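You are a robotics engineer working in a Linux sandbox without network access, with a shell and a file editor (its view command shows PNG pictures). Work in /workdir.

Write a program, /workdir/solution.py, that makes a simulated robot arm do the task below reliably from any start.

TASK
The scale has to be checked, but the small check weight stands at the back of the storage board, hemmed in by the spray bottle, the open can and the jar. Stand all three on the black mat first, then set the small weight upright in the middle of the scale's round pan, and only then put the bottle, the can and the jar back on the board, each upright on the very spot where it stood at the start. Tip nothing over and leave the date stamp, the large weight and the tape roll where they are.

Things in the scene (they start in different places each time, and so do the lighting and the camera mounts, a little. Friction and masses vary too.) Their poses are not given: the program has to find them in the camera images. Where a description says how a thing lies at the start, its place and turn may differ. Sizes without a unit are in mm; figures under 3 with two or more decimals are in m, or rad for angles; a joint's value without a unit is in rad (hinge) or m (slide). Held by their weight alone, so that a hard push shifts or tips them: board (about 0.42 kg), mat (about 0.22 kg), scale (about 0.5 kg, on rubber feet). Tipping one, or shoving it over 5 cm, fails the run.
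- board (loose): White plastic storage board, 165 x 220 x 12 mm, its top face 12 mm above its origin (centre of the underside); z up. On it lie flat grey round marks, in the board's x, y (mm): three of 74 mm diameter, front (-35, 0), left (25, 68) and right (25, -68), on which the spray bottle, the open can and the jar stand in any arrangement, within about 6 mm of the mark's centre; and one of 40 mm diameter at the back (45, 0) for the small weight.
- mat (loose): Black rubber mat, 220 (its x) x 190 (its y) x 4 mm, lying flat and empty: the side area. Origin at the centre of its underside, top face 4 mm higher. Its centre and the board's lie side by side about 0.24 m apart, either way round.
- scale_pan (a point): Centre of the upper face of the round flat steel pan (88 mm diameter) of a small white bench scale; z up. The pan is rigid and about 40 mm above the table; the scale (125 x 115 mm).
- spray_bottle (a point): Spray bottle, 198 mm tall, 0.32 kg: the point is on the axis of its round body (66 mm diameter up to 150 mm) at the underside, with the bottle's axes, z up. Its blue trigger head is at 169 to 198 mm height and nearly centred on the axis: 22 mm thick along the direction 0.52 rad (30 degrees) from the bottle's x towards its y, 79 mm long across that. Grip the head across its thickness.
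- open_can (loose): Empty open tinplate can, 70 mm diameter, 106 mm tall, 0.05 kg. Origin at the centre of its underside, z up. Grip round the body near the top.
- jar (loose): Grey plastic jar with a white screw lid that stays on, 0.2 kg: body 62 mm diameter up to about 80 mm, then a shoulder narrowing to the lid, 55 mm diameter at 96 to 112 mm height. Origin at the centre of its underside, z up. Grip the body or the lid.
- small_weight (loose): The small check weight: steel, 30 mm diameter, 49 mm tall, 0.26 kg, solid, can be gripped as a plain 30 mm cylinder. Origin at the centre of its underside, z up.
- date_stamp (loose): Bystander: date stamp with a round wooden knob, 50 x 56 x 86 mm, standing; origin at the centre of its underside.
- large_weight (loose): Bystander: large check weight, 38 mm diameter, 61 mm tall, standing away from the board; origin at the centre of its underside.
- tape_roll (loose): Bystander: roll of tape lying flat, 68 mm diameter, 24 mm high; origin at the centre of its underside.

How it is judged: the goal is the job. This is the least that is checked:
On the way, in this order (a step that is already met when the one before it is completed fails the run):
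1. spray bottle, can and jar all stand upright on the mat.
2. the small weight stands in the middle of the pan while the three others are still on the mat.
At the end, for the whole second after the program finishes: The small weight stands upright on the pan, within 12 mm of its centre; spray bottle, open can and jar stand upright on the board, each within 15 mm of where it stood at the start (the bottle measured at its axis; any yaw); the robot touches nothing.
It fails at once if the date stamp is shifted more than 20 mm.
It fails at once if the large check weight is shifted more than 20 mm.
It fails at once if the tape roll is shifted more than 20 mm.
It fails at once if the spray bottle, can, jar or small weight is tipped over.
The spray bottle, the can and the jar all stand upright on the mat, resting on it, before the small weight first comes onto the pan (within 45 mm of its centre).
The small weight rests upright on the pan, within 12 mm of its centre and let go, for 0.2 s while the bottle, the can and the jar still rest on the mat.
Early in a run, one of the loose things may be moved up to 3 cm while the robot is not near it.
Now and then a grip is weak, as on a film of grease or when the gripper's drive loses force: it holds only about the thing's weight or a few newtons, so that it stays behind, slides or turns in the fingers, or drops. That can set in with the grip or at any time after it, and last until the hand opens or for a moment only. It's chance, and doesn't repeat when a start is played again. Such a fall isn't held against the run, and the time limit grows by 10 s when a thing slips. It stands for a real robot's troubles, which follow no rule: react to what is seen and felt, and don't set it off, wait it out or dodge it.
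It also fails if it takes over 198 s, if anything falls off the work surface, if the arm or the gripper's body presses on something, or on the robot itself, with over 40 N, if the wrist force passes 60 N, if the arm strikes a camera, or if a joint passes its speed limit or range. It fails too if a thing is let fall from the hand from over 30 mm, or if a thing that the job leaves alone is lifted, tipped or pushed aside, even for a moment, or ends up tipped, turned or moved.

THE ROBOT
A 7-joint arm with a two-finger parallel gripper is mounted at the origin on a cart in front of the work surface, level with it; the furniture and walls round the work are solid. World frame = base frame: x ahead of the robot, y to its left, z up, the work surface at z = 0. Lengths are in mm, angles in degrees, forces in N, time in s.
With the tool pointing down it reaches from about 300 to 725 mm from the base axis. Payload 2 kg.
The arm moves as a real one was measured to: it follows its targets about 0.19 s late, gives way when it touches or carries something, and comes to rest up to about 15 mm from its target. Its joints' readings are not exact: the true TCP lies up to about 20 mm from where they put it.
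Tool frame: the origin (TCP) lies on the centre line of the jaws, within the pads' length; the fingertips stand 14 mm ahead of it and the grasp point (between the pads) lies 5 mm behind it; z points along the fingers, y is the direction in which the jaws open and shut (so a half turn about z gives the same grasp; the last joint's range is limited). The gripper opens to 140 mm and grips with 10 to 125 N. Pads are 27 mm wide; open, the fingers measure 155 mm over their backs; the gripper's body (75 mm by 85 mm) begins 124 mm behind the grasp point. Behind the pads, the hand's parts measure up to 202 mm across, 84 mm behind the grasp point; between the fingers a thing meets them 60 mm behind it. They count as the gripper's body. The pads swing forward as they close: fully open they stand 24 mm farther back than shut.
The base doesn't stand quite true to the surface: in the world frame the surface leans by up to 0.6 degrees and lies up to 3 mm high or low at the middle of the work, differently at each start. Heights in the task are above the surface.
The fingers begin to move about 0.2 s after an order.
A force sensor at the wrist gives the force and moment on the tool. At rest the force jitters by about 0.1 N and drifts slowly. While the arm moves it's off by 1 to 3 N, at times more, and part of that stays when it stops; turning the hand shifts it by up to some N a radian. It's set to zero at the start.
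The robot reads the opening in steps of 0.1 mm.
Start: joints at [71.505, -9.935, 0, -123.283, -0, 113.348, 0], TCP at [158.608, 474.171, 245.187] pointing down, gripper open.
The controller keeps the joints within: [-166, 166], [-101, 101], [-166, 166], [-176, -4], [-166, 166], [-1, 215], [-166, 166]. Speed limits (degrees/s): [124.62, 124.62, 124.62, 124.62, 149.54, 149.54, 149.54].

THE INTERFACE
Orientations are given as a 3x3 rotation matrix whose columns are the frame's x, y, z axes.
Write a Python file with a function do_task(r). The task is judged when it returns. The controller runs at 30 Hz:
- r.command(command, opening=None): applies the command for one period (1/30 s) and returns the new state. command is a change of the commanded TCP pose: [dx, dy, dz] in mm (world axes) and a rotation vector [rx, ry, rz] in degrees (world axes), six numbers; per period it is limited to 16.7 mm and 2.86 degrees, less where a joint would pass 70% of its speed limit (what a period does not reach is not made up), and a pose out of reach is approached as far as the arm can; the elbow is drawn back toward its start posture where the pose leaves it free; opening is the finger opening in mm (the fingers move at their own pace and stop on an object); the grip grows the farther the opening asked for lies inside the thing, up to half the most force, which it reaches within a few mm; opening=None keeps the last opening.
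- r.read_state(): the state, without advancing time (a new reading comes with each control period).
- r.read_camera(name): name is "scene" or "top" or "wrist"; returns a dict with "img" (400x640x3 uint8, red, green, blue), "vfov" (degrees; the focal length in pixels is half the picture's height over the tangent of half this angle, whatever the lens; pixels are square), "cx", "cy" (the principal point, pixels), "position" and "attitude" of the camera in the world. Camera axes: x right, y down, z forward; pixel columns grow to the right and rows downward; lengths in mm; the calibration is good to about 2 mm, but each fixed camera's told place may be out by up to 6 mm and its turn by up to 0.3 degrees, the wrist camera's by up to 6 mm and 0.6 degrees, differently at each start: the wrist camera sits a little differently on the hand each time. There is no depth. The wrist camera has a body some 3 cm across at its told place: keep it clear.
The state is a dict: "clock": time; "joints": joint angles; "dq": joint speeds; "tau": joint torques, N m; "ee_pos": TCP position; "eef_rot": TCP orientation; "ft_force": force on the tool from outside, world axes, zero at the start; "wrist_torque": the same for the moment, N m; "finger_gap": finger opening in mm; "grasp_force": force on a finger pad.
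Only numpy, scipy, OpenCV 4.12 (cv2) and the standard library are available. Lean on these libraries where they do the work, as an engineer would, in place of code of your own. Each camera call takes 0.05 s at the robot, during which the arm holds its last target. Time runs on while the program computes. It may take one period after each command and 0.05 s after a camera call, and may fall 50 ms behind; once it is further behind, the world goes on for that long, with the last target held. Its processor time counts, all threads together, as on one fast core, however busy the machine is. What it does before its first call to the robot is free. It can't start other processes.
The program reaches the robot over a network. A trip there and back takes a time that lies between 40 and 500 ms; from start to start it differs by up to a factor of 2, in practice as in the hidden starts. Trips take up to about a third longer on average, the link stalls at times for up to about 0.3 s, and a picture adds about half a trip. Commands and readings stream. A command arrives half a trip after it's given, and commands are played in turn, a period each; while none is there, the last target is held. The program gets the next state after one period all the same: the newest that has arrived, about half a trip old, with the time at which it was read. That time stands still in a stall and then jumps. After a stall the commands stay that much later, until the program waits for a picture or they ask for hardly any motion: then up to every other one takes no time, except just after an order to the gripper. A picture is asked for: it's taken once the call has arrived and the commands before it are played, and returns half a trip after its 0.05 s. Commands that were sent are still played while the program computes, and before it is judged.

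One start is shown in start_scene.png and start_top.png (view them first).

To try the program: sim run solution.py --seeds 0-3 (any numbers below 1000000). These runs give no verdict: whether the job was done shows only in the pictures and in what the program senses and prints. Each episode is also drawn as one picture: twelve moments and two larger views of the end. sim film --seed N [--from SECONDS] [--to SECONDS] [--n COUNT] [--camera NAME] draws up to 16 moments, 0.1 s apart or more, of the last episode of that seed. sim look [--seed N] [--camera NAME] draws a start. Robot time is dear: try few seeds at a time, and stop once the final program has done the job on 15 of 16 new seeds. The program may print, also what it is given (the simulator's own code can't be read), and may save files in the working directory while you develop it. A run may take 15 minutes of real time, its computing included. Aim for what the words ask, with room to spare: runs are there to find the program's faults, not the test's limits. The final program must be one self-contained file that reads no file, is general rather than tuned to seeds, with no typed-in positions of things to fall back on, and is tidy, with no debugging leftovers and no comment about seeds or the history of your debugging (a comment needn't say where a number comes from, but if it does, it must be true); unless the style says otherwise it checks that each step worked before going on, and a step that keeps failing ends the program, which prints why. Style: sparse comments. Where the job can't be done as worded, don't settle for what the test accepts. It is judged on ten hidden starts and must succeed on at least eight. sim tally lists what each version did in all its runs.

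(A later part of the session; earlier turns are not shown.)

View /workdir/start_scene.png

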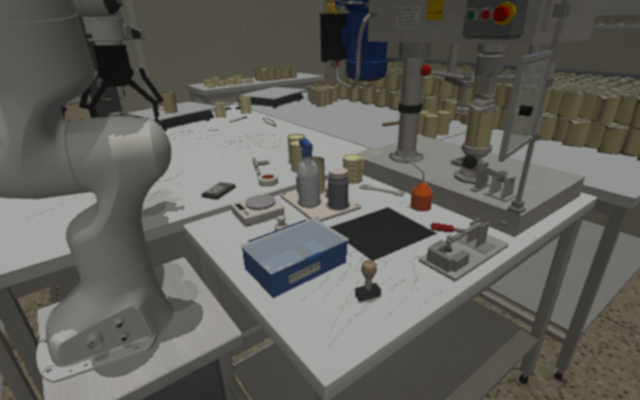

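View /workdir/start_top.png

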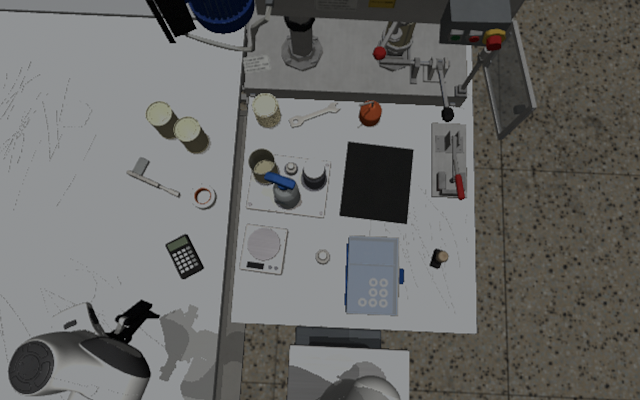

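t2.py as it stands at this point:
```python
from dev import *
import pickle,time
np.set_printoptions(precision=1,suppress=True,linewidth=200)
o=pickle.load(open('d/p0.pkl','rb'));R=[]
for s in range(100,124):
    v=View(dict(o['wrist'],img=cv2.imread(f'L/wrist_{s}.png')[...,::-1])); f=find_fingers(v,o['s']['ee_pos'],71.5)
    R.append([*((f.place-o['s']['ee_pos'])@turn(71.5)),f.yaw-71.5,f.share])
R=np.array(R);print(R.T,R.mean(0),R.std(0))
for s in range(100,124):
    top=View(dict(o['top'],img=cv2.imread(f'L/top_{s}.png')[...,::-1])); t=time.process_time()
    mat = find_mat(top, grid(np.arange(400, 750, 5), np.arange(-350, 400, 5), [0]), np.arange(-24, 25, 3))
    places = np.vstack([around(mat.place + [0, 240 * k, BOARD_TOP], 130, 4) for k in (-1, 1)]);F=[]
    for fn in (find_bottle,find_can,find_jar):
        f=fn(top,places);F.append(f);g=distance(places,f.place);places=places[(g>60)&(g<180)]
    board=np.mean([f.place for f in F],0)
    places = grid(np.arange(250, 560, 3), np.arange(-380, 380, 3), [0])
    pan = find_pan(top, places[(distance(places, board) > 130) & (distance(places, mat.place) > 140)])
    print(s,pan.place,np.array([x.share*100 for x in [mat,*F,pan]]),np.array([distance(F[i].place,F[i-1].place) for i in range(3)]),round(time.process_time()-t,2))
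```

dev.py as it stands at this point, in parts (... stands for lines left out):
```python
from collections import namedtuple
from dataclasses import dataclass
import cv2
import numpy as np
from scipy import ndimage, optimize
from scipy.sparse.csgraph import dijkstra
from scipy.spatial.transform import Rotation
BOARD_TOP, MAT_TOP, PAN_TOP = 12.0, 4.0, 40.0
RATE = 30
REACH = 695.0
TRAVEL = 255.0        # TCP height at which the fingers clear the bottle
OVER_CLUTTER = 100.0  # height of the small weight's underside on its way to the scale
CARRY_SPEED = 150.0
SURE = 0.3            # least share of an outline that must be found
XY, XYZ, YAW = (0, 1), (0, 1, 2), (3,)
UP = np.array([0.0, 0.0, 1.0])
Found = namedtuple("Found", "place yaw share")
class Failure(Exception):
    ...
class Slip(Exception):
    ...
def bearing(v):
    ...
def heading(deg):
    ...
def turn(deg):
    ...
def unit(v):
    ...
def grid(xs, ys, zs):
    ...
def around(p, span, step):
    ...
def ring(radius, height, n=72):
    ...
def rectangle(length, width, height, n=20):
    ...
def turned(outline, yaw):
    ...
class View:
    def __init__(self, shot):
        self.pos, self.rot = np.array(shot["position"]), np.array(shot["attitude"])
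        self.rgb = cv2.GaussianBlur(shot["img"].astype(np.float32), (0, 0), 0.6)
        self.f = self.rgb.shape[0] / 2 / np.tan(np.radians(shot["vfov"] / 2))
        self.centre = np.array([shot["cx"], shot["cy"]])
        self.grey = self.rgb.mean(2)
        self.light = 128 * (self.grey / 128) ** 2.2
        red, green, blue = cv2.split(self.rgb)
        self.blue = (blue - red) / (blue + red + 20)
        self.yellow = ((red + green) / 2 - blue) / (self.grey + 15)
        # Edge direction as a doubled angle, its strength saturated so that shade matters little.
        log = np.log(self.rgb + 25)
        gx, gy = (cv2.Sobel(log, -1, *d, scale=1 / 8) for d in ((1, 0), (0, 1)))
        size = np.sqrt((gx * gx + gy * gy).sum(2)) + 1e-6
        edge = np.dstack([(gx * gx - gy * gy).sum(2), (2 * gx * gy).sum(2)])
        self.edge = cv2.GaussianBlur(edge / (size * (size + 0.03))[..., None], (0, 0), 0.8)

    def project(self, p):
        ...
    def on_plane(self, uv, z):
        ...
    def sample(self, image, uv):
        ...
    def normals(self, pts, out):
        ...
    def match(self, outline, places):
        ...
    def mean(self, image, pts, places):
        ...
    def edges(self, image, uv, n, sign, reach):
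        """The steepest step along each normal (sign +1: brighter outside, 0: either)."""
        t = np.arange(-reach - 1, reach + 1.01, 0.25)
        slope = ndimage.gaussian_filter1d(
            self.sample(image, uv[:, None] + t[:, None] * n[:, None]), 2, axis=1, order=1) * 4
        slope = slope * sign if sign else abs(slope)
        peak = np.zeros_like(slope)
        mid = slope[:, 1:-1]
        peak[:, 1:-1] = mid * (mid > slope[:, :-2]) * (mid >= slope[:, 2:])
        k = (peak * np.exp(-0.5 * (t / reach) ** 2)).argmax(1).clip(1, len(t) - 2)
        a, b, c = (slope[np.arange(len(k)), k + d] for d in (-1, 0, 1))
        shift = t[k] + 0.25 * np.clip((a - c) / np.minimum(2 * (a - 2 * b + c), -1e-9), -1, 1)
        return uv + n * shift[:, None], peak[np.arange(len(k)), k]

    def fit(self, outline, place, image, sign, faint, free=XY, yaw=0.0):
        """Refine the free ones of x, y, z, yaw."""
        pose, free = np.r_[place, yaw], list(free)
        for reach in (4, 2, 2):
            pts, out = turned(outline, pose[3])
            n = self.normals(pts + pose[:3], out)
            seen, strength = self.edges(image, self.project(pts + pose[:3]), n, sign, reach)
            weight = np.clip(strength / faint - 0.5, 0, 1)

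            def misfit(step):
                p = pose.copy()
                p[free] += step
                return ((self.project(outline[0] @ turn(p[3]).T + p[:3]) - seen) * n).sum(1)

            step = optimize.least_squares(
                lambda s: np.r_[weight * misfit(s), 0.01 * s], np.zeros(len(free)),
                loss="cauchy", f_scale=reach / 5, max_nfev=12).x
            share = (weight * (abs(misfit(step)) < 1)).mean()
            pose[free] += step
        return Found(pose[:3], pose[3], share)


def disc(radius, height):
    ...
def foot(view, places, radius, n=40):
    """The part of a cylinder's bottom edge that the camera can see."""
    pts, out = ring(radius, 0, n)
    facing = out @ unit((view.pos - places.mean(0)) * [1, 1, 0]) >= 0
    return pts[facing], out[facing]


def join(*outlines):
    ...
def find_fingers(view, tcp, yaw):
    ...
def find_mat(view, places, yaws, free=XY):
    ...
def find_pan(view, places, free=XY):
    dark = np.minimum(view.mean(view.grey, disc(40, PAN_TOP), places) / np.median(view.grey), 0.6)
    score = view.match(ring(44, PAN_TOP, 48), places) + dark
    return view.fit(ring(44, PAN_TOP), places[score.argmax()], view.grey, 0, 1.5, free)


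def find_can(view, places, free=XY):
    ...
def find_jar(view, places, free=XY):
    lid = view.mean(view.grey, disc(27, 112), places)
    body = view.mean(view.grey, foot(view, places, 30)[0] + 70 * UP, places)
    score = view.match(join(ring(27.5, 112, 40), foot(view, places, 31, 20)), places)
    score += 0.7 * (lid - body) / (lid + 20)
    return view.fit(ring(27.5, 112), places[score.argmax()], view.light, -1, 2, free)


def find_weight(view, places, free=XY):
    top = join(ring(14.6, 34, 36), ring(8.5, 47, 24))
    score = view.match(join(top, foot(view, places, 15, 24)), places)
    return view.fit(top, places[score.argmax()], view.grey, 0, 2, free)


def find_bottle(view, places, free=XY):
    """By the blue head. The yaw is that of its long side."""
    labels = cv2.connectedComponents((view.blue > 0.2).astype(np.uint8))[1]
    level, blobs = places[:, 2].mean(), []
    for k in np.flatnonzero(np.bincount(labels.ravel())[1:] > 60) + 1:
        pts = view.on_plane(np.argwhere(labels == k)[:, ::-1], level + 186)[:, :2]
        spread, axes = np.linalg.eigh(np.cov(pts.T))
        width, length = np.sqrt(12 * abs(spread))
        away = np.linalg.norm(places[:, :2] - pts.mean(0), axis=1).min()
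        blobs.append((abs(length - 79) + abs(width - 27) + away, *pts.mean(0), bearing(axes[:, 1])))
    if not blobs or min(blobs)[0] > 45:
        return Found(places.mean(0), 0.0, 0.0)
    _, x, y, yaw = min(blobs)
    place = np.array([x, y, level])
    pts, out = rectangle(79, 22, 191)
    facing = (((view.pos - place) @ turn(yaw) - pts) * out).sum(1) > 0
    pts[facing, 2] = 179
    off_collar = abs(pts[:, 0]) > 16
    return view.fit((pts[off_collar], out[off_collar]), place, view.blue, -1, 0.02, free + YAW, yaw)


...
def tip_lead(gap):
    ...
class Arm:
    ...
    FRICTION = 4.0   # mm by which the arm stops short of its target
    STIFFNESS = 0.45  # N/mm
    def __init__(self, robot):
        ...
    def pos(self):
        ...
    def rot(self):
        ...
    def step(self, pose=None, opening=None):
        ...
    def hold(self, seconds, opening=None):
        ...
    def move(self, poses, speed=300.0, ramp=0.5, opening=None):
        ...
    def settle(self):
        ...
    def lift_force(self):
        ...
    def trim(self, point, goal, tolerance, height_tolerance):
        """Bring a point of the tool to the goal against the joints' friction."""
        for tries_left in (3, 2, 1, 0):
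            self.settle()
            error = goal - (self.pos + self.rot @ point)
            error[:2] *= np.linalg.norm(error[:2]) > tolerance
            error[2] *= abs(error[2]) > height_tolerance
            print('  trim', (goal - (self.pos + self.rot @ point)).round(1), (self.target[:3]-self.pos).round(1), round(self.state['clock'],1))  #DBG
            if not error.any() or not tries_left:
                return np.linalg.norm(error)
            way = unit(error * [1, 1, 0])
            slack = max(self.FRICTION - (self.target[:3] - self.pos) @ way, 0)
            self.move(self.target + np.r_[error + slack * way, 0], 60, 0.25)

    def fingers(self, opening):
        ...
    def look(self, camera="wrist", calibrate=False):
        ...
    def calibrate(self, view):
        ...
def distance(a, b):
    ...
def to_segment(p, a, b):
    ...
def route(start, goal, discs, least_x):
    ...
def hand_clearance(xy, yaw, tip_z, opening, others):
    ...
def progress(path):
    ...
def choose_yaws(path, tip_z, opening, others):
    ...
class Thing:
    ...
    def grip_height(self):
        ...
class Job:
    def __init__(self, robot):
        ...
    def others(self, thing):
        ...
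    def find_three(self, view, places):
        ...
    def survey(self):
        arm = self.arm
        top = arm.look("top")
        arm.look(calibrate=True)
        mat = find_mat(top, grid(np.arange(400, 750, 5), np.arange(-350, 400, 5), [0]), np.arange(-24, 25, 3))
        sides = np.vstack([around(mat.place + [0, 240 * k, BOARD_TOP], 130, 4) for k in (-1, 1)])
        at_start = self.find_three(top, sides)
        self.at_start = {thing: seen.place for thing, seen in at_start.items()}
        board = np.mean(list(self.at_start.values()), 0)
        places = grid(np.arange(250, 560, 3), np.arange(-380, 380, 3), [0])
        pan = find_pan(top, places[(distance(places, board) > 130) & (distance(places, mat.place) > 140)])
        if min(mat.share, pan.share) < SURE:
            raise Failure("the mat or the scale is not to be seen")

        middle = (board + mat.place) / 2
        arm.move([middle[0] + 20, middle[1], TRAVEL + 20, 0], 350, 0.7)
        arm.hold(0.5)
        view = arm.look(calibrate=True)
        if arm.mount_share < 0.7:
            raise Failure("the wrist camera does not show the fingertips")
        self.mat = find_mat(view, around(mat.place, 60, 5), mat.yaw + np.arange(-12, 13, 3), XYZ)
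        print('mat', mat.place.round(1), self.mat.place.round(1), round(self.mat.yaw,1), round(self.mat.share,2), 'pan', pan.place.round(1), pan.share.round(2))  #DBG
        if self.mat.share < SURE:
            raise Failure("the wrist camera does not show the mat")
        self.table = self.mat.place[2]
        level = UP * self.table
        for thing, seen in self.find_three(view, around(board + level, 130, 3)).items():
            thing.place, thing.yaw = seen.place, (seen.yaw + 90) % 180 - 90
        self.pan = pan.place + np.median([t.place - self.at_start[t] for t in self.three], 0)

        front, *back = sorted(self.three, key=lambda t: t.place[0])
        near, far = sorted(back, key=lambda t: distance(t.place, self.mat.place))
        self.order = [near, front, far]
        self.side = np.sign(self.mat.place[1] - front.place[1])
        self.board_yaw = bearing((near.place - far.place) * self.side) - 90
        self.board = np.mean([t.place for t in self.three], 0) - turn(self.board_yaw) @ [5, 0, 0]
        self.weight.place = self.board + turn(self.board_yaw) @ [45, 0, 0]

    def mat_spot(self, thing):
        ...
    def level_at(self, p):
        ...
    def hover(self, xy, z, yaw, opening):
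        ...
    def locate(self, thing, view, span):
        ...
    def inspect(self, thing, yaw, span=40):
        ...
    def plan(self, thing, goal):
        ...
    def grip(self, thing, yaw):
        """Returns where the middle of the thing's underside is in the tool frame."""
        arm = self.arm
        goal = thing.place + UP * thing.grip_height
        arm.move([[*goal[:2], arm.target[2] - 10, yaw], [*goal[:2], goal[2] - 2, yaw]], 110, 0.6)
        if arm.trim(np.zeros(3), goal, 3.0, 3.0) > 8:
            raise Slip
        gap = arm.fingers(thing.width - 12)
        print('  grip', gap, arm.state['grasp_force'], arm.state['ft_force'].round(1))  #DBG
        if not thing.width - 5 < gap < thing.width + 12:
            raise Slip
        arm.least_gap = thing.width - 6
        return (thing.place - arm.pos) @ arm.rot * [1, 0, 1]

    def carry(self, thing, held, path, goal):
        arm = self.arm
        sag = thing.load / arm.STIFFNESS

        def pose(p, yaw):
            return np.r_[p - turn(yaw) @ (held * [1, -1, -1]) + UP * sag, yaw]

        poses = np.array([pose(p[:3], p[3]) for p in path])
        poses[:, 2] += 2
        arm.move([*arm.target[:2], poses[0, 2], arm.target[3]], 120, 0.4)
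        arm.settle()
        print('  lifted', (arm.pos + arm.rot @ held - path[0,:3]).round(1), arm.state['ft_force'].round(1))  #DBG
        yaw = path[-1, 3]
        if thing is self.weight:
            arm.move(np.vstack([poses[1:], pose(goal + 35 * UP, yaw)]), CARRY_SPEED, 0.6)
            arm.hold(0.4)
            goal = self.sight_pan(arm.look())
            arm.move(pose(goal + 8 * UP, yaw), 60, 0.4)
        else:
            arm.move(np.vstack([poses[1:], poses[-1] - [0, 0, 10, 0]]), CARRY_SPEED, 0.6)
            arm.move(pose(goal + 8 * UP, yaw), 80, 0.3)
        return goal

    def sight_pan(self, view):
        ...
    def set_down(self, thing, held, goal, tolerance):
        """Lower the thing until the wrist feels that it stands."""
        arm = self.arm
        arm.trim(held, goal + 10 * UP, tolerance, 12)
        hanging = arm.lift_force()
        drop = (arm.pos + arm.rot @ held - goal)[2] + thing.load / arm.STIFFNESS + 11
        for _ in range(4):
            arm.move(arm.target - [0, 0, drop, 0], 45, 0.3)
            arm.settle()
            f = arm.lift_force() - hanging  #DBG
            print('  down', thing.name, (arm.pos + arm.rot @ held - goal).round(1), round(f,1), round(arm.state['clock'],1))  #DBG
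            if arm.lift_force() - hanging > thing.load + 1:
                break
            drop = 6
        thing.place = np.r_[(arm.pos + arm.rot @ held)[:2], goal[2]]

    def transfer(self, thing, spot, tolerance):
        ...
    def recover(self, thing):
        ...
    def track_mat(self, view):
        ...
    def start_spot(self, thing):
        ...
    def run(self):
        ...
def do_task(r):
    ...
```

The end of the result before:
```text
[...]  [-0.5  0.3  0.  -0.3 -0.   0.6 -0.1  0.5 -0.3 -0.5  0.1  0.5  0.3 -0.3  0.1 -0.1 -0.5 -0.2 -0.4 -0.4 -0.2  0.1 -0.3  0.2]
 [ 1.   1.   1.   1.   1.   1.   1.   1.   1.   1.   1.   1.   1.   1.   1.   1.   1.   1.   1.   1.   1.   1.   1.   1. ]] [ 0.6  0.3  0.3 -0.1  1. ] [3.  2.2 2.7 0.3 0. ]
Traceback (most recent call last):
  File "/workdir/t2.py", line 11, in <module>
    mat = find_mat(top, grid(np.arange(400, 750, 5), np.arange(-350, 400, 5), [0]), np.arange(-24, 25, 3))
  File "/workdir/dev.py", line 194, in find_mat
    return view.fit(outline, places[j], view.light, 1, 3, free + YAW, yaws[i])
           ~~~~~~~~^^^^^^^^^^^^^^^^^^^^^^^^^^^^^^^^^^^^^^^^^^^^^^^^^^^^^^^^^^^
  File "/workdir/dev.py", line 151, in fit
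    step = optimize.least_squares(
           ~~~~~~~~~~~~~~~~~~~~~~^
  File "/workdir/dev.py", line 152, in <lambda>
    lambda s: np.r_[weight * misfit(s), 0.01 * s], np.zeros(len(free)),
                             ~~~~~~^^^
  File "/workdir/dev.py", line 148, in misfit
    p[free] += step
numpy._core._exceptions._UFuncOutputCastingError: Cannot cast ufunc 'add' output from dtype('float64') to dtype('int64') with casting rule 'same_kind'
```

```bash
cd /workdir; sed -i 's/pose, free = np.r_\[place, yaw\], list(free)/pose, free = np.array([*place, yaw], float), list(free)/' dev.py; python3 t2.py | tail -24
cat > go.sh <<'E'
cat dev.py rec.txt > run.py; sim run run.py --seeds $1
E
sh go.sh 0
```

```text
100 [ 399.7 -208.8    0. ] [100.   45.   63.9  50.7  93.1] [133.5  91.7  90.3] 0.5
101 [393.9 254.    0. ] [95.  48.3 63.9 48.6 80.6] [130.5  91.7  87.8] 0.37
102 [375.9 205.5   0. ] [100.   56.7  72.2  72.2  95.8] [140.7  91.9  90. ] 0.35
103 [ 368.4 -210.9    0. ] [100.   55.   63.9  58.3  87.5] [ 88.4 132.3  84.5] 0.39
104 [ 421.7 -230.5    0. ] [78.8 83.3 67.9 97.2 69.4] [139.8  87.   96.7] 0.36
105 [444.7 123.    0. ] [100.   58.3  63.9  52.8  83.3] [ 90.1  95.  133.6] 0.38
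106 [376.3 287.    0. ] [98.8 58.3 63.9 84.7 80.6] [ 92.3 135.4  88.3] 0.36
107 [ 409.3 -247.1    0. ] [100.   53.3  66.3  79.2  77.8] [ 83.9 135.2  87.6] 0.44
108 [ 436.8 -257.4    0. ] [100.   88.3  72.2  84.7  95.8] [ 90.  142.1  89. ] 0.37
109 [ 477.2 -232.5    0. ] [100.   60.   62.5  50.   80.6] [134.   91.2  94.5] 0.38
110 [ 465.6 -240.9    0. ] [100.   61.7  82.3  74.8  70.8] [ 86.  130.9  89.6] 0.4
111 [373.6 211.    0. ] [68.8 60.  94.4 67.8 71.4] [ 89.7  91.3 142.6] 0.41
112 [ 444.  -253.1    0. ] [100.   55.   62.5  47.2  94.4] [132.7  85.4  96.2] 0.28
113 [427.4 236.6   0. ] [100.   45.   63.9  65.3  80.5] [ 98.5  94.4 136. ] 0.27
114 [294.4  -9.1   0. ] [100.   51.7  63.9  53.5  55.9] [141.5  94.5  94.7] 0.27
115 [383.6 191.5   0. ] [100.   51.7  62.5  55.6  90.3] [134.   93.   95.9] 0.29
116 [436.1 157.    0. ] [100.   68.3  63.9  66.3  64.8] [141.9  98.1  91.8] 0.28
117 [ 364.8 -236.8    0. ] [100.   55.   72.1  76.4  59.7] [ 88.9  89.1 134.3] 0.27
118 [399.5 212.    0. ] [100.   48.3  62.5  59.7  86.1] [ 88.4 129.5  88.1] 0.26
119 [442.2 206.3   0. ] [100.   54.   65.3  76.4  83.2] [ 92.4 136.3  86.7] 0.3
120 [419.1 187.5   0. ] [100.   78.3  62.5  60.3  86.4] [131.7  82.6  93.3] 0.31
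121 [408.7 190.7   0. ] [56.2 49.  63.9 52.8 91.7] [134.2  87.1  91.1] 0.3
122 [432.8 243.7   0. ] [100.   48.3  62.5  61.   80.6] [134.5  94.7  89.6] 0.27
123 [428.5 220.7   0. ] [100.   63.3 100.   74.6  84.7] [ 99.   89.2 136.1] 0.28
seed 0: ran (73.41 s, 1.02 s of it while the program computed)
  peaks (forces smoothed over 0.04 s; joint_speed as a share of its limit): {'wrist_N': 14.72, 'joint_speed': 0.58}
  printed:
    fingers [0.4 4.2 2.4] 0.3 1.0
       spray bottle [638.2 110.1  12. ] 177 0.68
       can [587.2 190.7  12. ] 0 0.68
       jar [659.1 250.3  12. ] 0 0.56
    fingers [3.4 0.5 2.7] 0.49 0.79
    mat [627.3 -54.7   0. ] [635.8 -66.5  15.7] 2.2 0.96 pan [ 414.7 -233.8    0. ] 0.94
       spray bottle [636.7 100.9  27.7] 179 0.4
       can [595.1 177.6  27.7] 0 0.47
       jar [663.  233.   27.7] 0 0.51
      see spray bottle [637.2 102.6  27.7] moved [0.5 1.8 0. ] 178 0.42 zfit [  5.6   1.4 -12.5] 0.75 5.5
      mat [ 9.7 13.5  0. ] 0.0 0.89
      trim [ 1.  -3.3  3.6] [ 1.  -3.3  1.6] 7.2
      trim [0.3 1.  4.1] [ 1.5 -2.8  5.7] 8.0
      trim [0.  0.3 1.7] [ 1.2 -3.5  7.4] 8.8
      grip 18.626 63.717219635727815 [ 0.5 -0.3 -2.9]
      lifted [ 5.5  3.8 -2.8] [ 0.6 -0.7 -2.8]
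      trim [ 7.6 -1.4  3. ] [ 3.8 -1.6  7.8] 13.7
      trim [ 4.  -3.2  3.4] [ 8.6 -3.6  8.3] 14.5
      down spray bottle [ 0.1  4.6 -0.7] 7.9 16.1
      see spray bottle [689.3 -89.4  19.7] moved [ 0.6  0.3 -0. ] 177 0.48 zfit [  5.2  -0.2 -10.7] 0.82 18.3
      result spray bottle [ 0.7  5.  -0. ]
      yaws 15.0 -7.5 31.0
      see can [593.4 184.7  27.7] moved [-1.7  7.1  0. ] 0 0.6 zfit [ 0.9  0.4 -5.2] 0.75 20.8
      mat [-0.2  4.2  0. ] 0.0 0.66
      yaws 15.0 -7.5 32.0
      trim [ 1.4 -0.6  2.9] [ 1.4 -0.6  0.9] 22.4
      grip 66.598 65.40965389847912 [ 0.1  0.3 -0.5]
      lifted [ 6.2  0.8 -3.9] [ 0.1 -0.2 -0. ]
      trim [4.5 6.1 2.2] [2.8 4.1 1.4] 28.0
      trim [ 2.3 -1.8  2.7] [5.3 2.9 1.8] 28.8
      down can [ 2.1  2.7 -2.7] 6.1 30.1
      see can [591.3 -98.   19.7] moved [ 0.1 -4.6  0. ] 0 0.52 zfit [ 3.3  1.3 -9.4] 0.92 32.8
      result can [ 2.2 -1.9  0. ]
      yaws -75.0 -75.0 33.0
      see jar [664.3 245.1  27.7] moved [ 1.3 12.   0. ] 0 0.4 zfit [ -0.3  -3.8 -12.7] 0.89 35.7
      mat [15.8  3.5  0. ] -0.6 0.16
      yaws -75.0 -75.0 33.0
      trim [2.8 1.  3.9] [2.8 1.  1.9] 37.4
      trim [2.5 1.6 4. ] [2.5 1.6 5.9] 38.1
      trim [-0.5  0.1  0.3] [2.9 2.3 6.2] 38.9
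      grip 51.054 63.83975677192211 [-0.1 -0.6 -2.2]
      lifted [ 5.2  1.3 -4.7] [ 0.2 -0.9 -2.3]
      trim [8.6 7.8 3.9] [6.4 5.1 6.4] 44.2
      trim [ 3.1 -2.3  3.3] [10.1  3.5  5.8] 45.1
      down jar [-1.3  2.6 -2.5] 6.8 46.6
      see jar [640.1   1.7  19.7] moved [-1.9 -0.1  0. ] 0 0.43 zfit [  2.4  -2.9 -13.2] 0.88 48.9
      result jar [-3.2  2.5  0. ]
    shifts [array([-1.1, -7.5, 15.7]), array([ 6.1, -6. , 15.7]), array([ 5.2, -5.2, 15.7])]
      yaws -37.5 -30.0 34.0
      see small weight [674.7 175.5  27.7] moved [ 3.9 12.8  0. ] 0 0.68 zfit [ 1.7 -0.7 -7.6] 0.65 51.4
      mat [-0.7  2.9  0. ] 0.0 0.54
      yaws -37.5 -30.0 36.0
      trim [1.9 1.9 3.3] [1.9 1.9 1.3] 53.2
      trim [1.7 3.2 3.5] [1.7 3.2 4.9] 54.0
      trim [0.3 0.5 1.8] [2.2 4.1 6.6] 54.8
      grip 27.202 63.18504799157381 [-0.  -0.8 -2.6]
      lifted [ 3.9 -1.4 -2.9] [ 0.1 -0.6 -2.3]
      pan [ 416.8 -243.7   15.7] [-1.8  3.2  0. ] 0.59
      trim [ 4.1 -0.9  0.3] [ 3.4 -0.9  3.8] 63.1
      trim [ 2.6 -1.2  0.5] [ 6.5 -2.3  4.1] 63.9
      trim [ 2.2 -0.8  1.4] [ 8.7 -3.1  5. ] 64.7
      trim [0.2 0.2 1.4] [ 9.  -2.9  5. ] 65.5
      down small weight [ 4.3 -3.2 -5. ] 6.1 67.0
      see small weight [ 419.6 -247.8   55.7] moved [-1.5 -0.9  0. ] 0 0.21 zfit [  4.3  -2.2 -20. ] 0.28 69.5
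      see small weight [ 419.8 -249.3   55.7] moved [-1.3 -2.5  0. ] 0 0.24 zfit [  4.3  -1.9 -22.3] 0.29 70.7
      see small weight [ 420.1 -251.1   55.7] moved [-1.  -4.3  0. ] 0 0.27 zfit [  5.3  -2.4 -31.2] 0.28 71.9
    stopped: the small weight is not standing where it was expected
    TAG 73573
seed 0 drawn, picture: /workdir/pics/film_5_0.png
1 run
```

View /workdir/pics/film_5_0.png

```bash
cd /workdir; cat > show.py <<'E'
import sys,pickle,cv2,numpy as np
log,p=pickle.load(open(f'd/r_{sys.argv[1]}.pkl','rb'))
idx=[int(a) for a in sys.argv[2:]] or range(2,len(p))
ims=[]
for i in idx:
    im=cv2.resize(p[i]['img'][110:300,230:430,::-1],None,fx=2,fy=2,interpolation=cv2.INTER_CUBIC) if len(idx)>4 else cv2.resize(p[i]['img'][...,::-1],None,fx=1.5,fy=1.5)
    cv2.putText(im,'%d t=%.1f'%(i,p[i]['state']['clock']),(5,18),0,.6,(0,0,255),2); ims.append(im)
n=5 if len(idx)>4 else 2
while len(ims)%n: ims.append(ims[0]*0)
cv2.imwrite('m.png',np.vstack([np.hstack(ims[i:i+n]) for i in range(0,len(ims),n)]))
E
python3 show.py 73573
```

View /workdir/m.png

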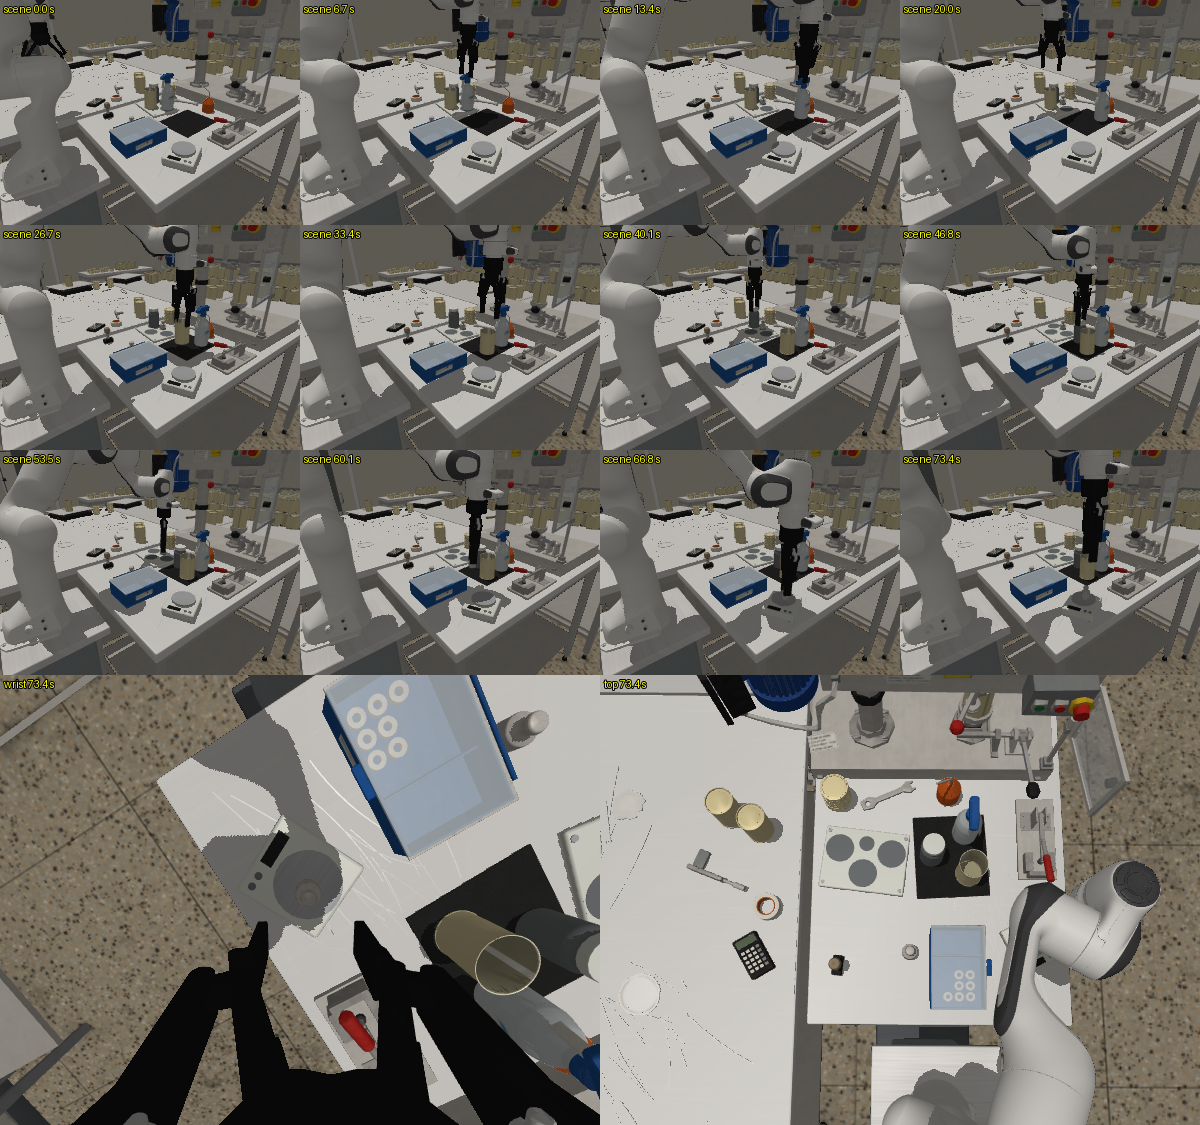

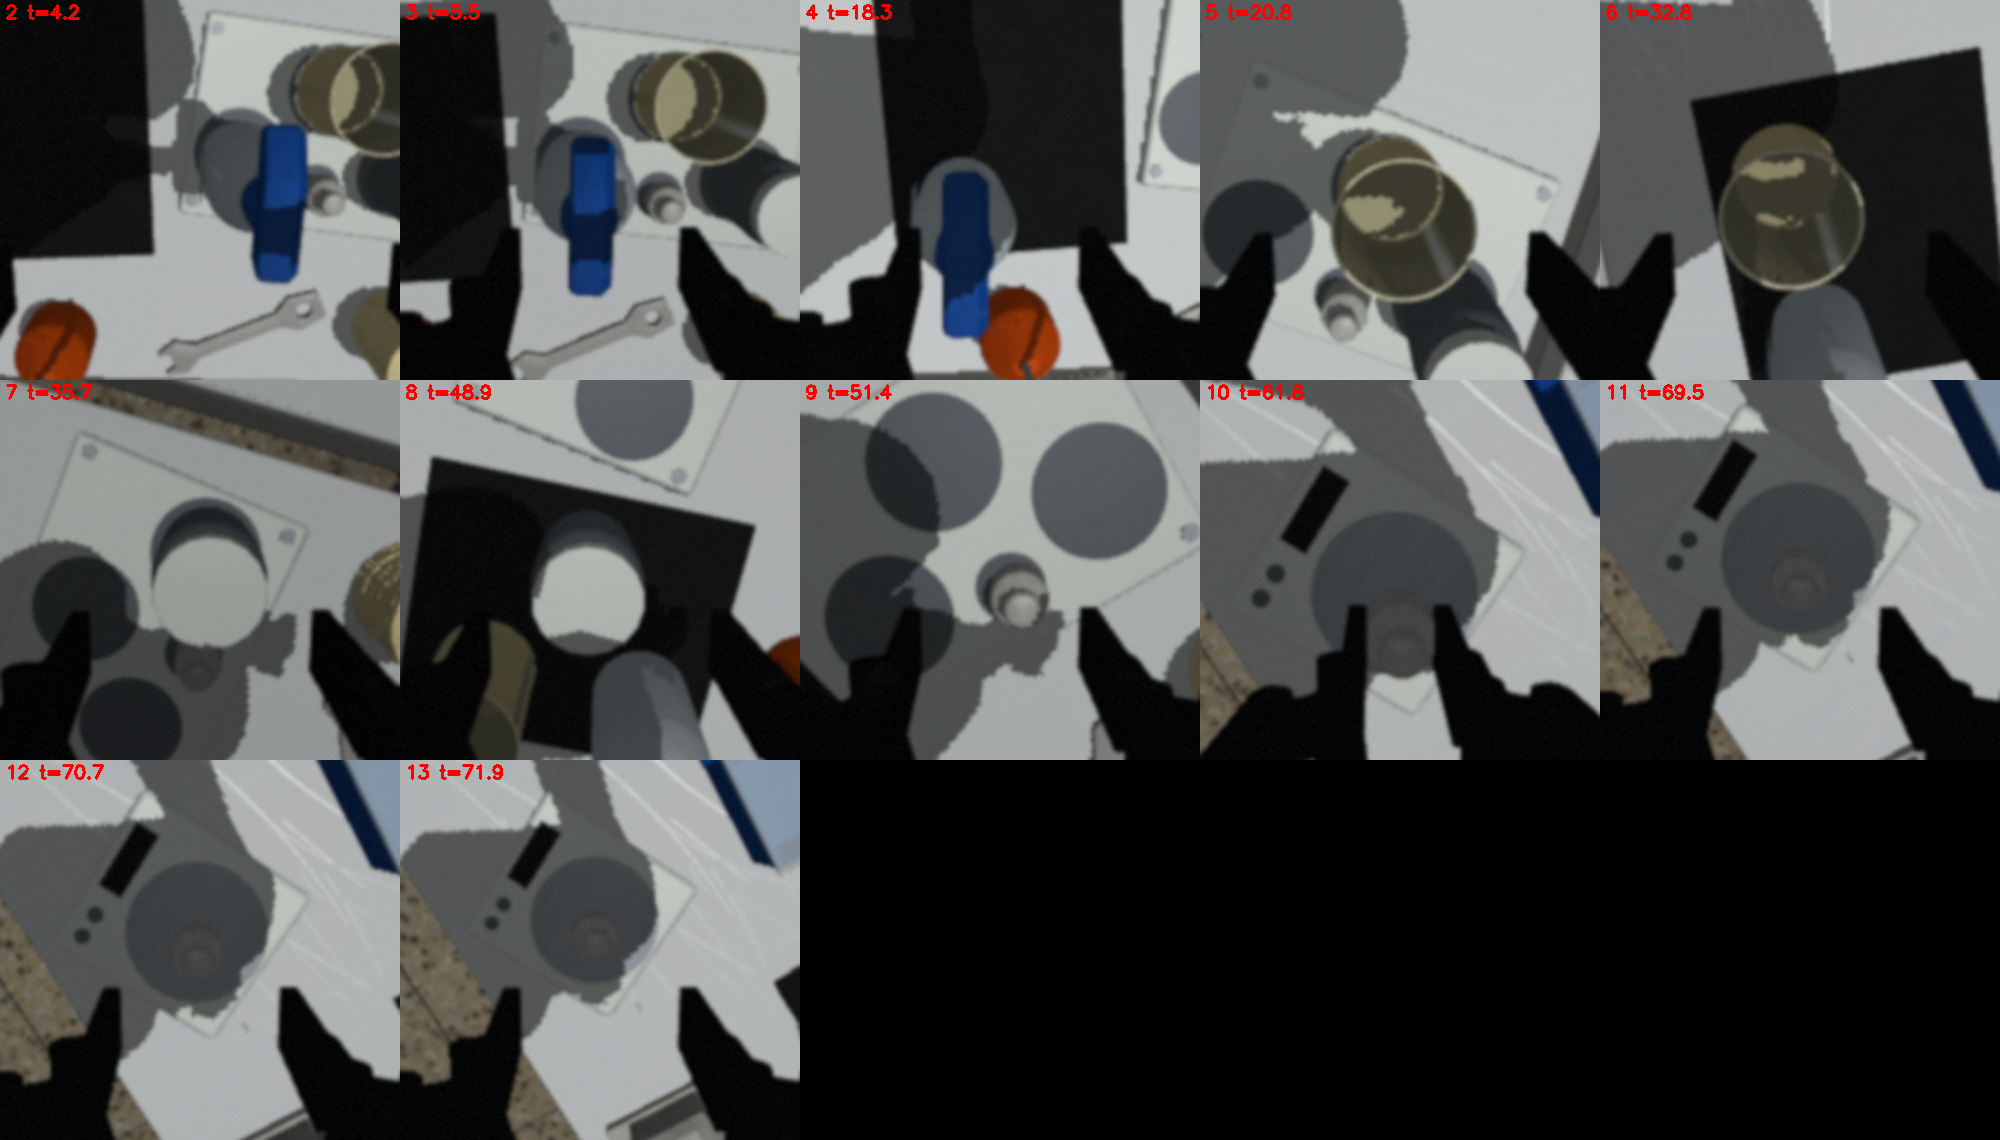

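```bash
cd /workdir; cat > off.py <<'E'
from dev import *
import pickle
np.set_printoptions(precision=1,suppress=True,linewidth=200)
def views(pics):
    class R:
        def read_state(s): return s.c['state']
        def read_camera(s,n): return s.c
    r=R(); r.c=pics[0]; a=Arm(r); out=[]; first=True
    for c in pics:
        r.c=c; w=c['name']=='wrist'; out.append(a.look(c['name'],calibrate=w and first)); first&=not w; out[-1].state=c['state']; out[-1].name=c['name']
    return out
E
cat > t3.py <<'E'
from off import *
for f in ('p2','p1_624_-55'):
  log,p=pickle.load(open(f'd/{f}.pkl','rb'))
  for v in views(p)[2:]:
    if v.name!='wrist': continue
    r=[]
    for p0 in ([636,-62,10],[646,-49,10]):
        r.append(find_mat(v,around(np.array(p0,float),30,3),np.arange(-6,9,2),XYZ))
    m=max(r,key=lambda m:m.share)
    g=v.fit(rectangle(220,190,4),m.place,v.grey,1,3,XYZ+YAW,m.yaw)
    print(v.state['ee_pos'],m.place,round(m.share,2),g.place,round(g.share,2))
    if f!='p2' and v.state['ee_pos'][1]>150 and v.state['ee_pos'][0]>500:
        for fn,q in ((find_can,[594,184,22]),(find_jar,[664,243,22]),(find_bottle,[640,103,22])):
            s=fn(v,around(np.array(q,float),20,2),XYZ);print('     ',fn.__name__,s.place-[0,0,12],round(s.share,2))
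E
python3 t3.py
```

```text
fingers [0.4 4.2 2.5] 0.31 1.0
[599.7 -57.2 196.2] [643.3 -54.2  10.8] 0.7 [644.3 -54.1   7.3] 0.7
[598.4 -53.4 197.2] [643.5 -55.2  10.3] 0.7 [644.5 -55.1   6.9] 0.7
[598.6 -53.5  45.7] [641.8 -50.1   9.2] 0.58 [642.4 -50.1   7.8] 0.58
fingers [0.5 4.2 2.4] 0.3 1.0
[158.7 474.4 245.3] [606. -92.  10.] 0.0 [606. -92.  10.] 0.0
[561.1 179.5 255.9] [644.6 -48.8  19.1] 0.75 [646.3 -51.   14.5] 0.75
      find_can [595.9 183.8   9.9] 0.74
      find_jar [657.8 240.7  28. ] 0.47
      find_bottle [639.4 106.1  15.4] 0.73
[630.6 180.9 255.9] [645.7 -48.9  19.9] 0.76 [646.6 -51.2  15.4] 0.78
      find_can [595.1 183.6   9.8] 0.68
      find_jar [670.5 244.6  -4.6] 0.76
      find_bottle [642.6 103.2   5.9] 0.83
[604.4 191.3 256.2] [647.8 -49.2  16.7] 0.64 [648.2 -50.6  13. ] 0.64
      find_can [596.1 183.4  12.3] 0.72
      find_jar [668.8 247.3  -0.3] 0.99
      find_bottle [641.6 105.    6.2] 0.7
[605.7 184.5 255.5] [644.  -47.7  17.7] 0.61 [644.7 -51.2  13.1] 0.62
      find_can [595.  183.1   8.1] 1.0
      find_jar [668.  240.8  -3.6] 0.97
      find_bottle [639.8 104.   10.4] 0.83
[602.7 -53.9 256.8] [644.2 -57.1  13.5] 1.0 [645.3 -57.1   8.7] 1.0
[599.5 -54.2 105.8] [642.4 -52.9  13.4] 0.59 [643.2 -52.9  11.3] 0.59
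[600.1 -52.7 105.9] [642.5 -52.9  13.2] 0.59 [643.2 -52.9  11.2] 0.59
[600.6 -47.6 105.8] [642.6 -51.9  10.5] 0.58 [643.4 -51.8   8.1] 0.58
[601.3 -47.4 105.5] [642.5 -51.8  10.3] 0.62 [643.3 -51.8   8.3] 0.62
[402.8 238.3 197.3] [641.1 -44.7  21.4] 0.59 [644.5 -47.6  17.4] 0.56
```

```bash
cd /workdir; python3 - <<'E'
s=open('dev.py').read()
def rep(a,b,n=1):
    global s
    assert s.count(a)>=1,a
    s=s.replace(a,b)
rep('''        slope = slope * sign if sign else abs(slope)
''','''        slope = slope * sign if sign else np.linalg.norm(slope, axis=2)
''')
rep('''(sign +1: brighter outside, 0: either)''','''(sign 1: brighter outside, -1: darker, 0: any colour)''')
rep('''        log = np.log(self.rgb + 25)
        gx, gy = (cv2.Sobel(log, -1''','''        gx, gy = (cv2.Sobel(self.tone, -1''')
rep('''        # Edge direction as''','''        log = np.log(self.rgb + 15)
        shade = log.mean(2, keepdims=True)
        self.tone = shade + 2.5 * cv2.GaussianBlur(log - shade, (0, 0), 0.8)
        # Edge direction as''')
rep("(size + 0.03)","(size + 0.025)")
rep("places[score.argmax()], view.grey, 0, 1.5, free)","places[score.argmax()], view.tone, 0, 0.015, free)")
rep("places[score.argmax()], view.grey, 0, 2, free)","places[score.argmax()], view.tone, 0, 0.015, free)")
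rep('''    dark = np.minimum(view.mean(view.grey, disc(40, PAN_TOP), places) / np.median(view.grey), 0.6)
    score = view.match(ring(44, PAN_TOP, 48), places) + dark
''','''    beside = np.sort(view.sample(view.grey, view.project(places[:, None] + ring(60, 33, 36)[0])))
    display = 1 - beside[:, 1] / (beside[:, 18] + 5)
    score = view.match(ring(44, PAN_TOP, 48), places) + 0.4 * np.minimum(display, 0.6)
    score -= view.mean(view.blue, disc(44, PAN_TOP), places).clip(0.06)
''')
rep("view.fit(ring(27.5, 112)","view.fit(ring(26.7, 112)")
rep("ring(27.5, 112, 40)","ring(26.7, 112, 40)")
rep("rectangle(79, 22, 191)","rectangle(78, 22, 191)")
rep('''        middle = (board + mat.place) / 2
        arm.move([middle[0] + 20, middle[1], TRAVEL + 20, 0], 350, 0.7)
        arm.hold(0.5)
        view = arm.look(calibrate=True)
        if arm.mount_share < 0.7:
            raise Failure("the wrist camera does not show the fingertips")
''','''        # From straight above, an error in the hand's tilt does not show as one of height.
        views = {}
        for name, p in sorted({"mat": mat.place, "board": board}.items(), key=lambda item: -item[1][1]):
            arm.move([p[0] + 10, p[1], TRAVEL + 15, 0], 350, 0.7)
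            arm.hold(0.5)
            views[name] = arm.look(calibrate=arm.mount_share < 0.9)
        if arm.mount_share < 0.7:
            raise Failure("the wrist camera does not show the fingertips")
''')
rep("find_mat(view, around(mat.place, 60, 5)",'find_mat(views["mat"], around(mat.place, 60, 5)')
rep("self.find_three(view, around(board",'self.find_three(views["board"], around(board')
rep("[*goal[:2], goal[2] - 2, yaw]], 110, 0.6)","[*goal[:2], goal[2] - 5, yaw]], 110, 0.6)")
rep('''        goal = thing.place + UP * thing.grip_height
        arm.move([[*goal[:2], arm.target[2] - 10, yaw], [*goal[:2], goal[2] - 5, yaw]], 110, 0.6)
''','''        goal = thing.place + UP * thing.grip_height
        x, y, z = goal + 1.5 * outward(goal) - (arm.FRICTION + 1) * UP
        arm.move([[x, y, arm.target[2] - 10, yaw], [x, y, z, yaw]], 110, 0.6)
''')
rep('''def grid(''','''def outward(p):
    return unit(p * [1, 1, 0])


def grid(''')
rep("unit((view.pos - places.mean(0)) * [1, 1, 0])","outward(view.pos - places.mean(0))")
rep("way = unit(error * [1, 1, 0])","way = outward(error)")
rep("np.r_[error + slack * way, 0], 60, 0.25)","np.r_[0.85 * error + slack * way, 0], 60, 0.3)")
rep("poses[:, 2] += 2","poses[:, 2] += arm.FRICTION + 1")
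rep('''        yaw = path[-1, 3]
''','''        yaw = path[-1, 3]
        way = np.r_[unit(path[-1, :2] - path[-2, :2]), 0]
        lead = arm.FRICTION * (way - outward(goal) * (way @ outward(goal))) + 2.5 * outward(goal)
        poses[-1, :3] += lead
''')
rep("pose(goal + 35 * UP, yaw)","pose(goal + lead + 35 * UP, yaw)")
rep("pose(goal + 8 * UP, yaw)","pose(goal + lead + 8 * UP, yaw)")
rep("arm.trim(held, goal + 10 * UP, tolerance, 12)","arm.trim(held, goal + 10 * UP - 3 * outward(goal), tolerance, 12)  # it drifts outward on the way down")
open('dev.py','w').write(s)
E
python3 t2.py | tail -24 | cut -c1-70
cat > t4.py <<'E'
from off import *
log,p=pickle.load(open('d/r_73573.pkl','rb'))
V=views(p)
for i,q in ((9,[675,175,22]),(11,[420,-248,50]),(12,[420,-248,50]),(13,[420,-248,50])):
    q=np.array(q,float);v=V[i]
    w=find_weight(v,around(q,40,2));print(w, find_weight(v,around(q,40,2),XYZ), find_pan(v,around(q-40*UP,40,2)),find_pan(v,around(q-40*UP,40,2),XYZ).place)
    print('   decoy',[round(find_weight(v,around(q+d,20,2)).share,2) for d in ([60,0,0],[-60,0,0],[0,60,0],[0,-60,0])])
E
python3 t4.py
```

```text
100 [ 399.8 -208.8    0. ] [100.   48.3  63.9  70.4  93.1] [133.3  89.
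101 [394. 254.   0.] [95.  48.3 63.9 56.9 80.6] [131.6  92.1  87.7] 0.
102 [375.9 205.5   0. ] [100.   66.7  72.2  81.9  94.4] [141.1  92.2  
103 [ 368.4 -210.9    0. ] [100.   55.   63.9  72.2  84.7] [ 88.8 131.
104 [ 421.6 -230.2    0. ] [ 78.8  93.3  67.9 100.   70.8] [138.5  86.
105 [444.7 123.1   0. ] [100.   66.7  63.9  71.5  86.1] [ 88.5  95.4 1
106 [376.5 286.9   0. ] [98.8 56.7 63.9 83.3 81.9] [ 93.4 136.   88.3]
107 [ 409.3 -247.     0. ] [100.   51.7  66.3  94.4  79.2] [ 85.  135.
108 [ 436.8 -257.4    0. ] [100.   91.7  72.2  97.5  94.4] [ 89.3 142.
109 [ 477.5 -232.5    0. ] [100.   90.   62.5  63.9  84.7] [133.4  90.
110 [ 465.4 -241.3    0. ] [100.   73.3  82.3  76.4  76.4] [ 86.2 130.
111 [373.7 210.9   0. ] [68.8 60.  94.4 69.5 79.2] [ 88.3  91.2 141.9]
112 [ 444.1 -253.1    0. ] [100.   60.   62.5  54.2  94.4] [131.2  84.
113 [427.3 236.6   0. ] [100.   45.   63.9  88.1  80.6] [ 97.9  95.  1
114 [387.1 236.9   0. ] [100.   55.   63.9  82.6  61.1] [140.7  94.6  
115 [383.6 191.5   0. ] [100.   53.3  62.5  69.6  88.9] [134.8  93.5  
116 [435.1 158.6   0. ] [100.   71.7  63.9  82.7  67.2] [141.4  97.7  
117 [ 366.8 -233.     0. ] [100.   55.   72.1  91.7  65.3] [ 87.4  88.
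118 [399.5 212.    0. ] [100.   50.   62.5  84.7  87.5] [ 89.2 129.4  
119 [442.1 206.3   0. ] [100.   53.9  65.3  87.5  83.5] [ 94.1 136.8  
120 [419.3 187.5   0. ] [100.   83.3  62.5  79.7  85.3] [131.2  82.   
121 [408.9 190.7   0. ] [56.2 47.4 63.9 68.1 91.7] [133.7  87.7  90.1]
122 [432.9 243.9   0. ] [100.   50.   62.5  85.8  84.7] [135.   94.9  
123 [428.2 220.4   0. ] [100.   70.  100.   76.4  83.3] [ 99.1  88.8 1
fingers [0.4 4.2 2.4] 0.3 1.0
Found(place=array([675.7, 175.1,  22. ]), yaw=np.float64(0.0), share=np.float32(0.7)) Found(place=array([675.7, 175.2,  22.1]), yaw=np.float64(0.0), share=np.float32(0.7)) Found(place=array([672.9, 162. , -18. ]), yaw=np.float64(0.0), share=np.float32(0.2556485)) [672.1 163.3  -1.2]
   decoy [np.float32(0.73), np.float32(0.43), np.float32(0.2), np.float32(0.55)]
Found(place=array([ 420.6, -248.6,   50. ]), yaw=np.float64(0.0), share=np.float32(0.7)) Found(place=array([ 422.6, -249.4,   41.8]), yaw=np.float64(0.0), share=np.float32(0.6666667)) Found(place=array([ 417.2, -245.9,   10. ]), yaw=np.float64(0.0), share=np.float32(0.8194444)) [ 417.6 -246.7    6.1]
   decoy [np.float32(0.3), np.float32(0.44), np.float32(0.28), np.float32(0.42)]
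Found(place=array([ 420.3, -249.6,   50. ]), yaw=np.float64(0.0), share=np.float32(0.6807286)) Found(place=array([ 422.5, -250.4,   41.3]), yaw=np.float64(0.0), share=np.float32(0.68333334)) Found(place=array([ 417.1, -246.9,   10. ]), yaw=np.float64(0.0), share=np.float32(0.7777778)) [ 417.6 -247.7    5.6]
   decoy [np.float32(0.3), np.float32(0.43), np.float32(0.44), np.float32(0.56)]
Found(place=array([ 420.6, -251.4,   50. ]), yaw=np.float64(0.0), share=np.float32(0.74960303)) Found(place=array([ 422.6, -252.2,   41. ]), yaw=np.float64(0.0), share=np.float32(0.75)) Found(place=array([ 416.9, -248.5,   10. ]), yaw=np.float64(0.0), share=np.float32(0.7916667)) [ 417.4 -249.5    4.3]
   decoy [np.float32(0.17), np.float32(0.41), np.float32(0.35), np.float32(0.47)]
```

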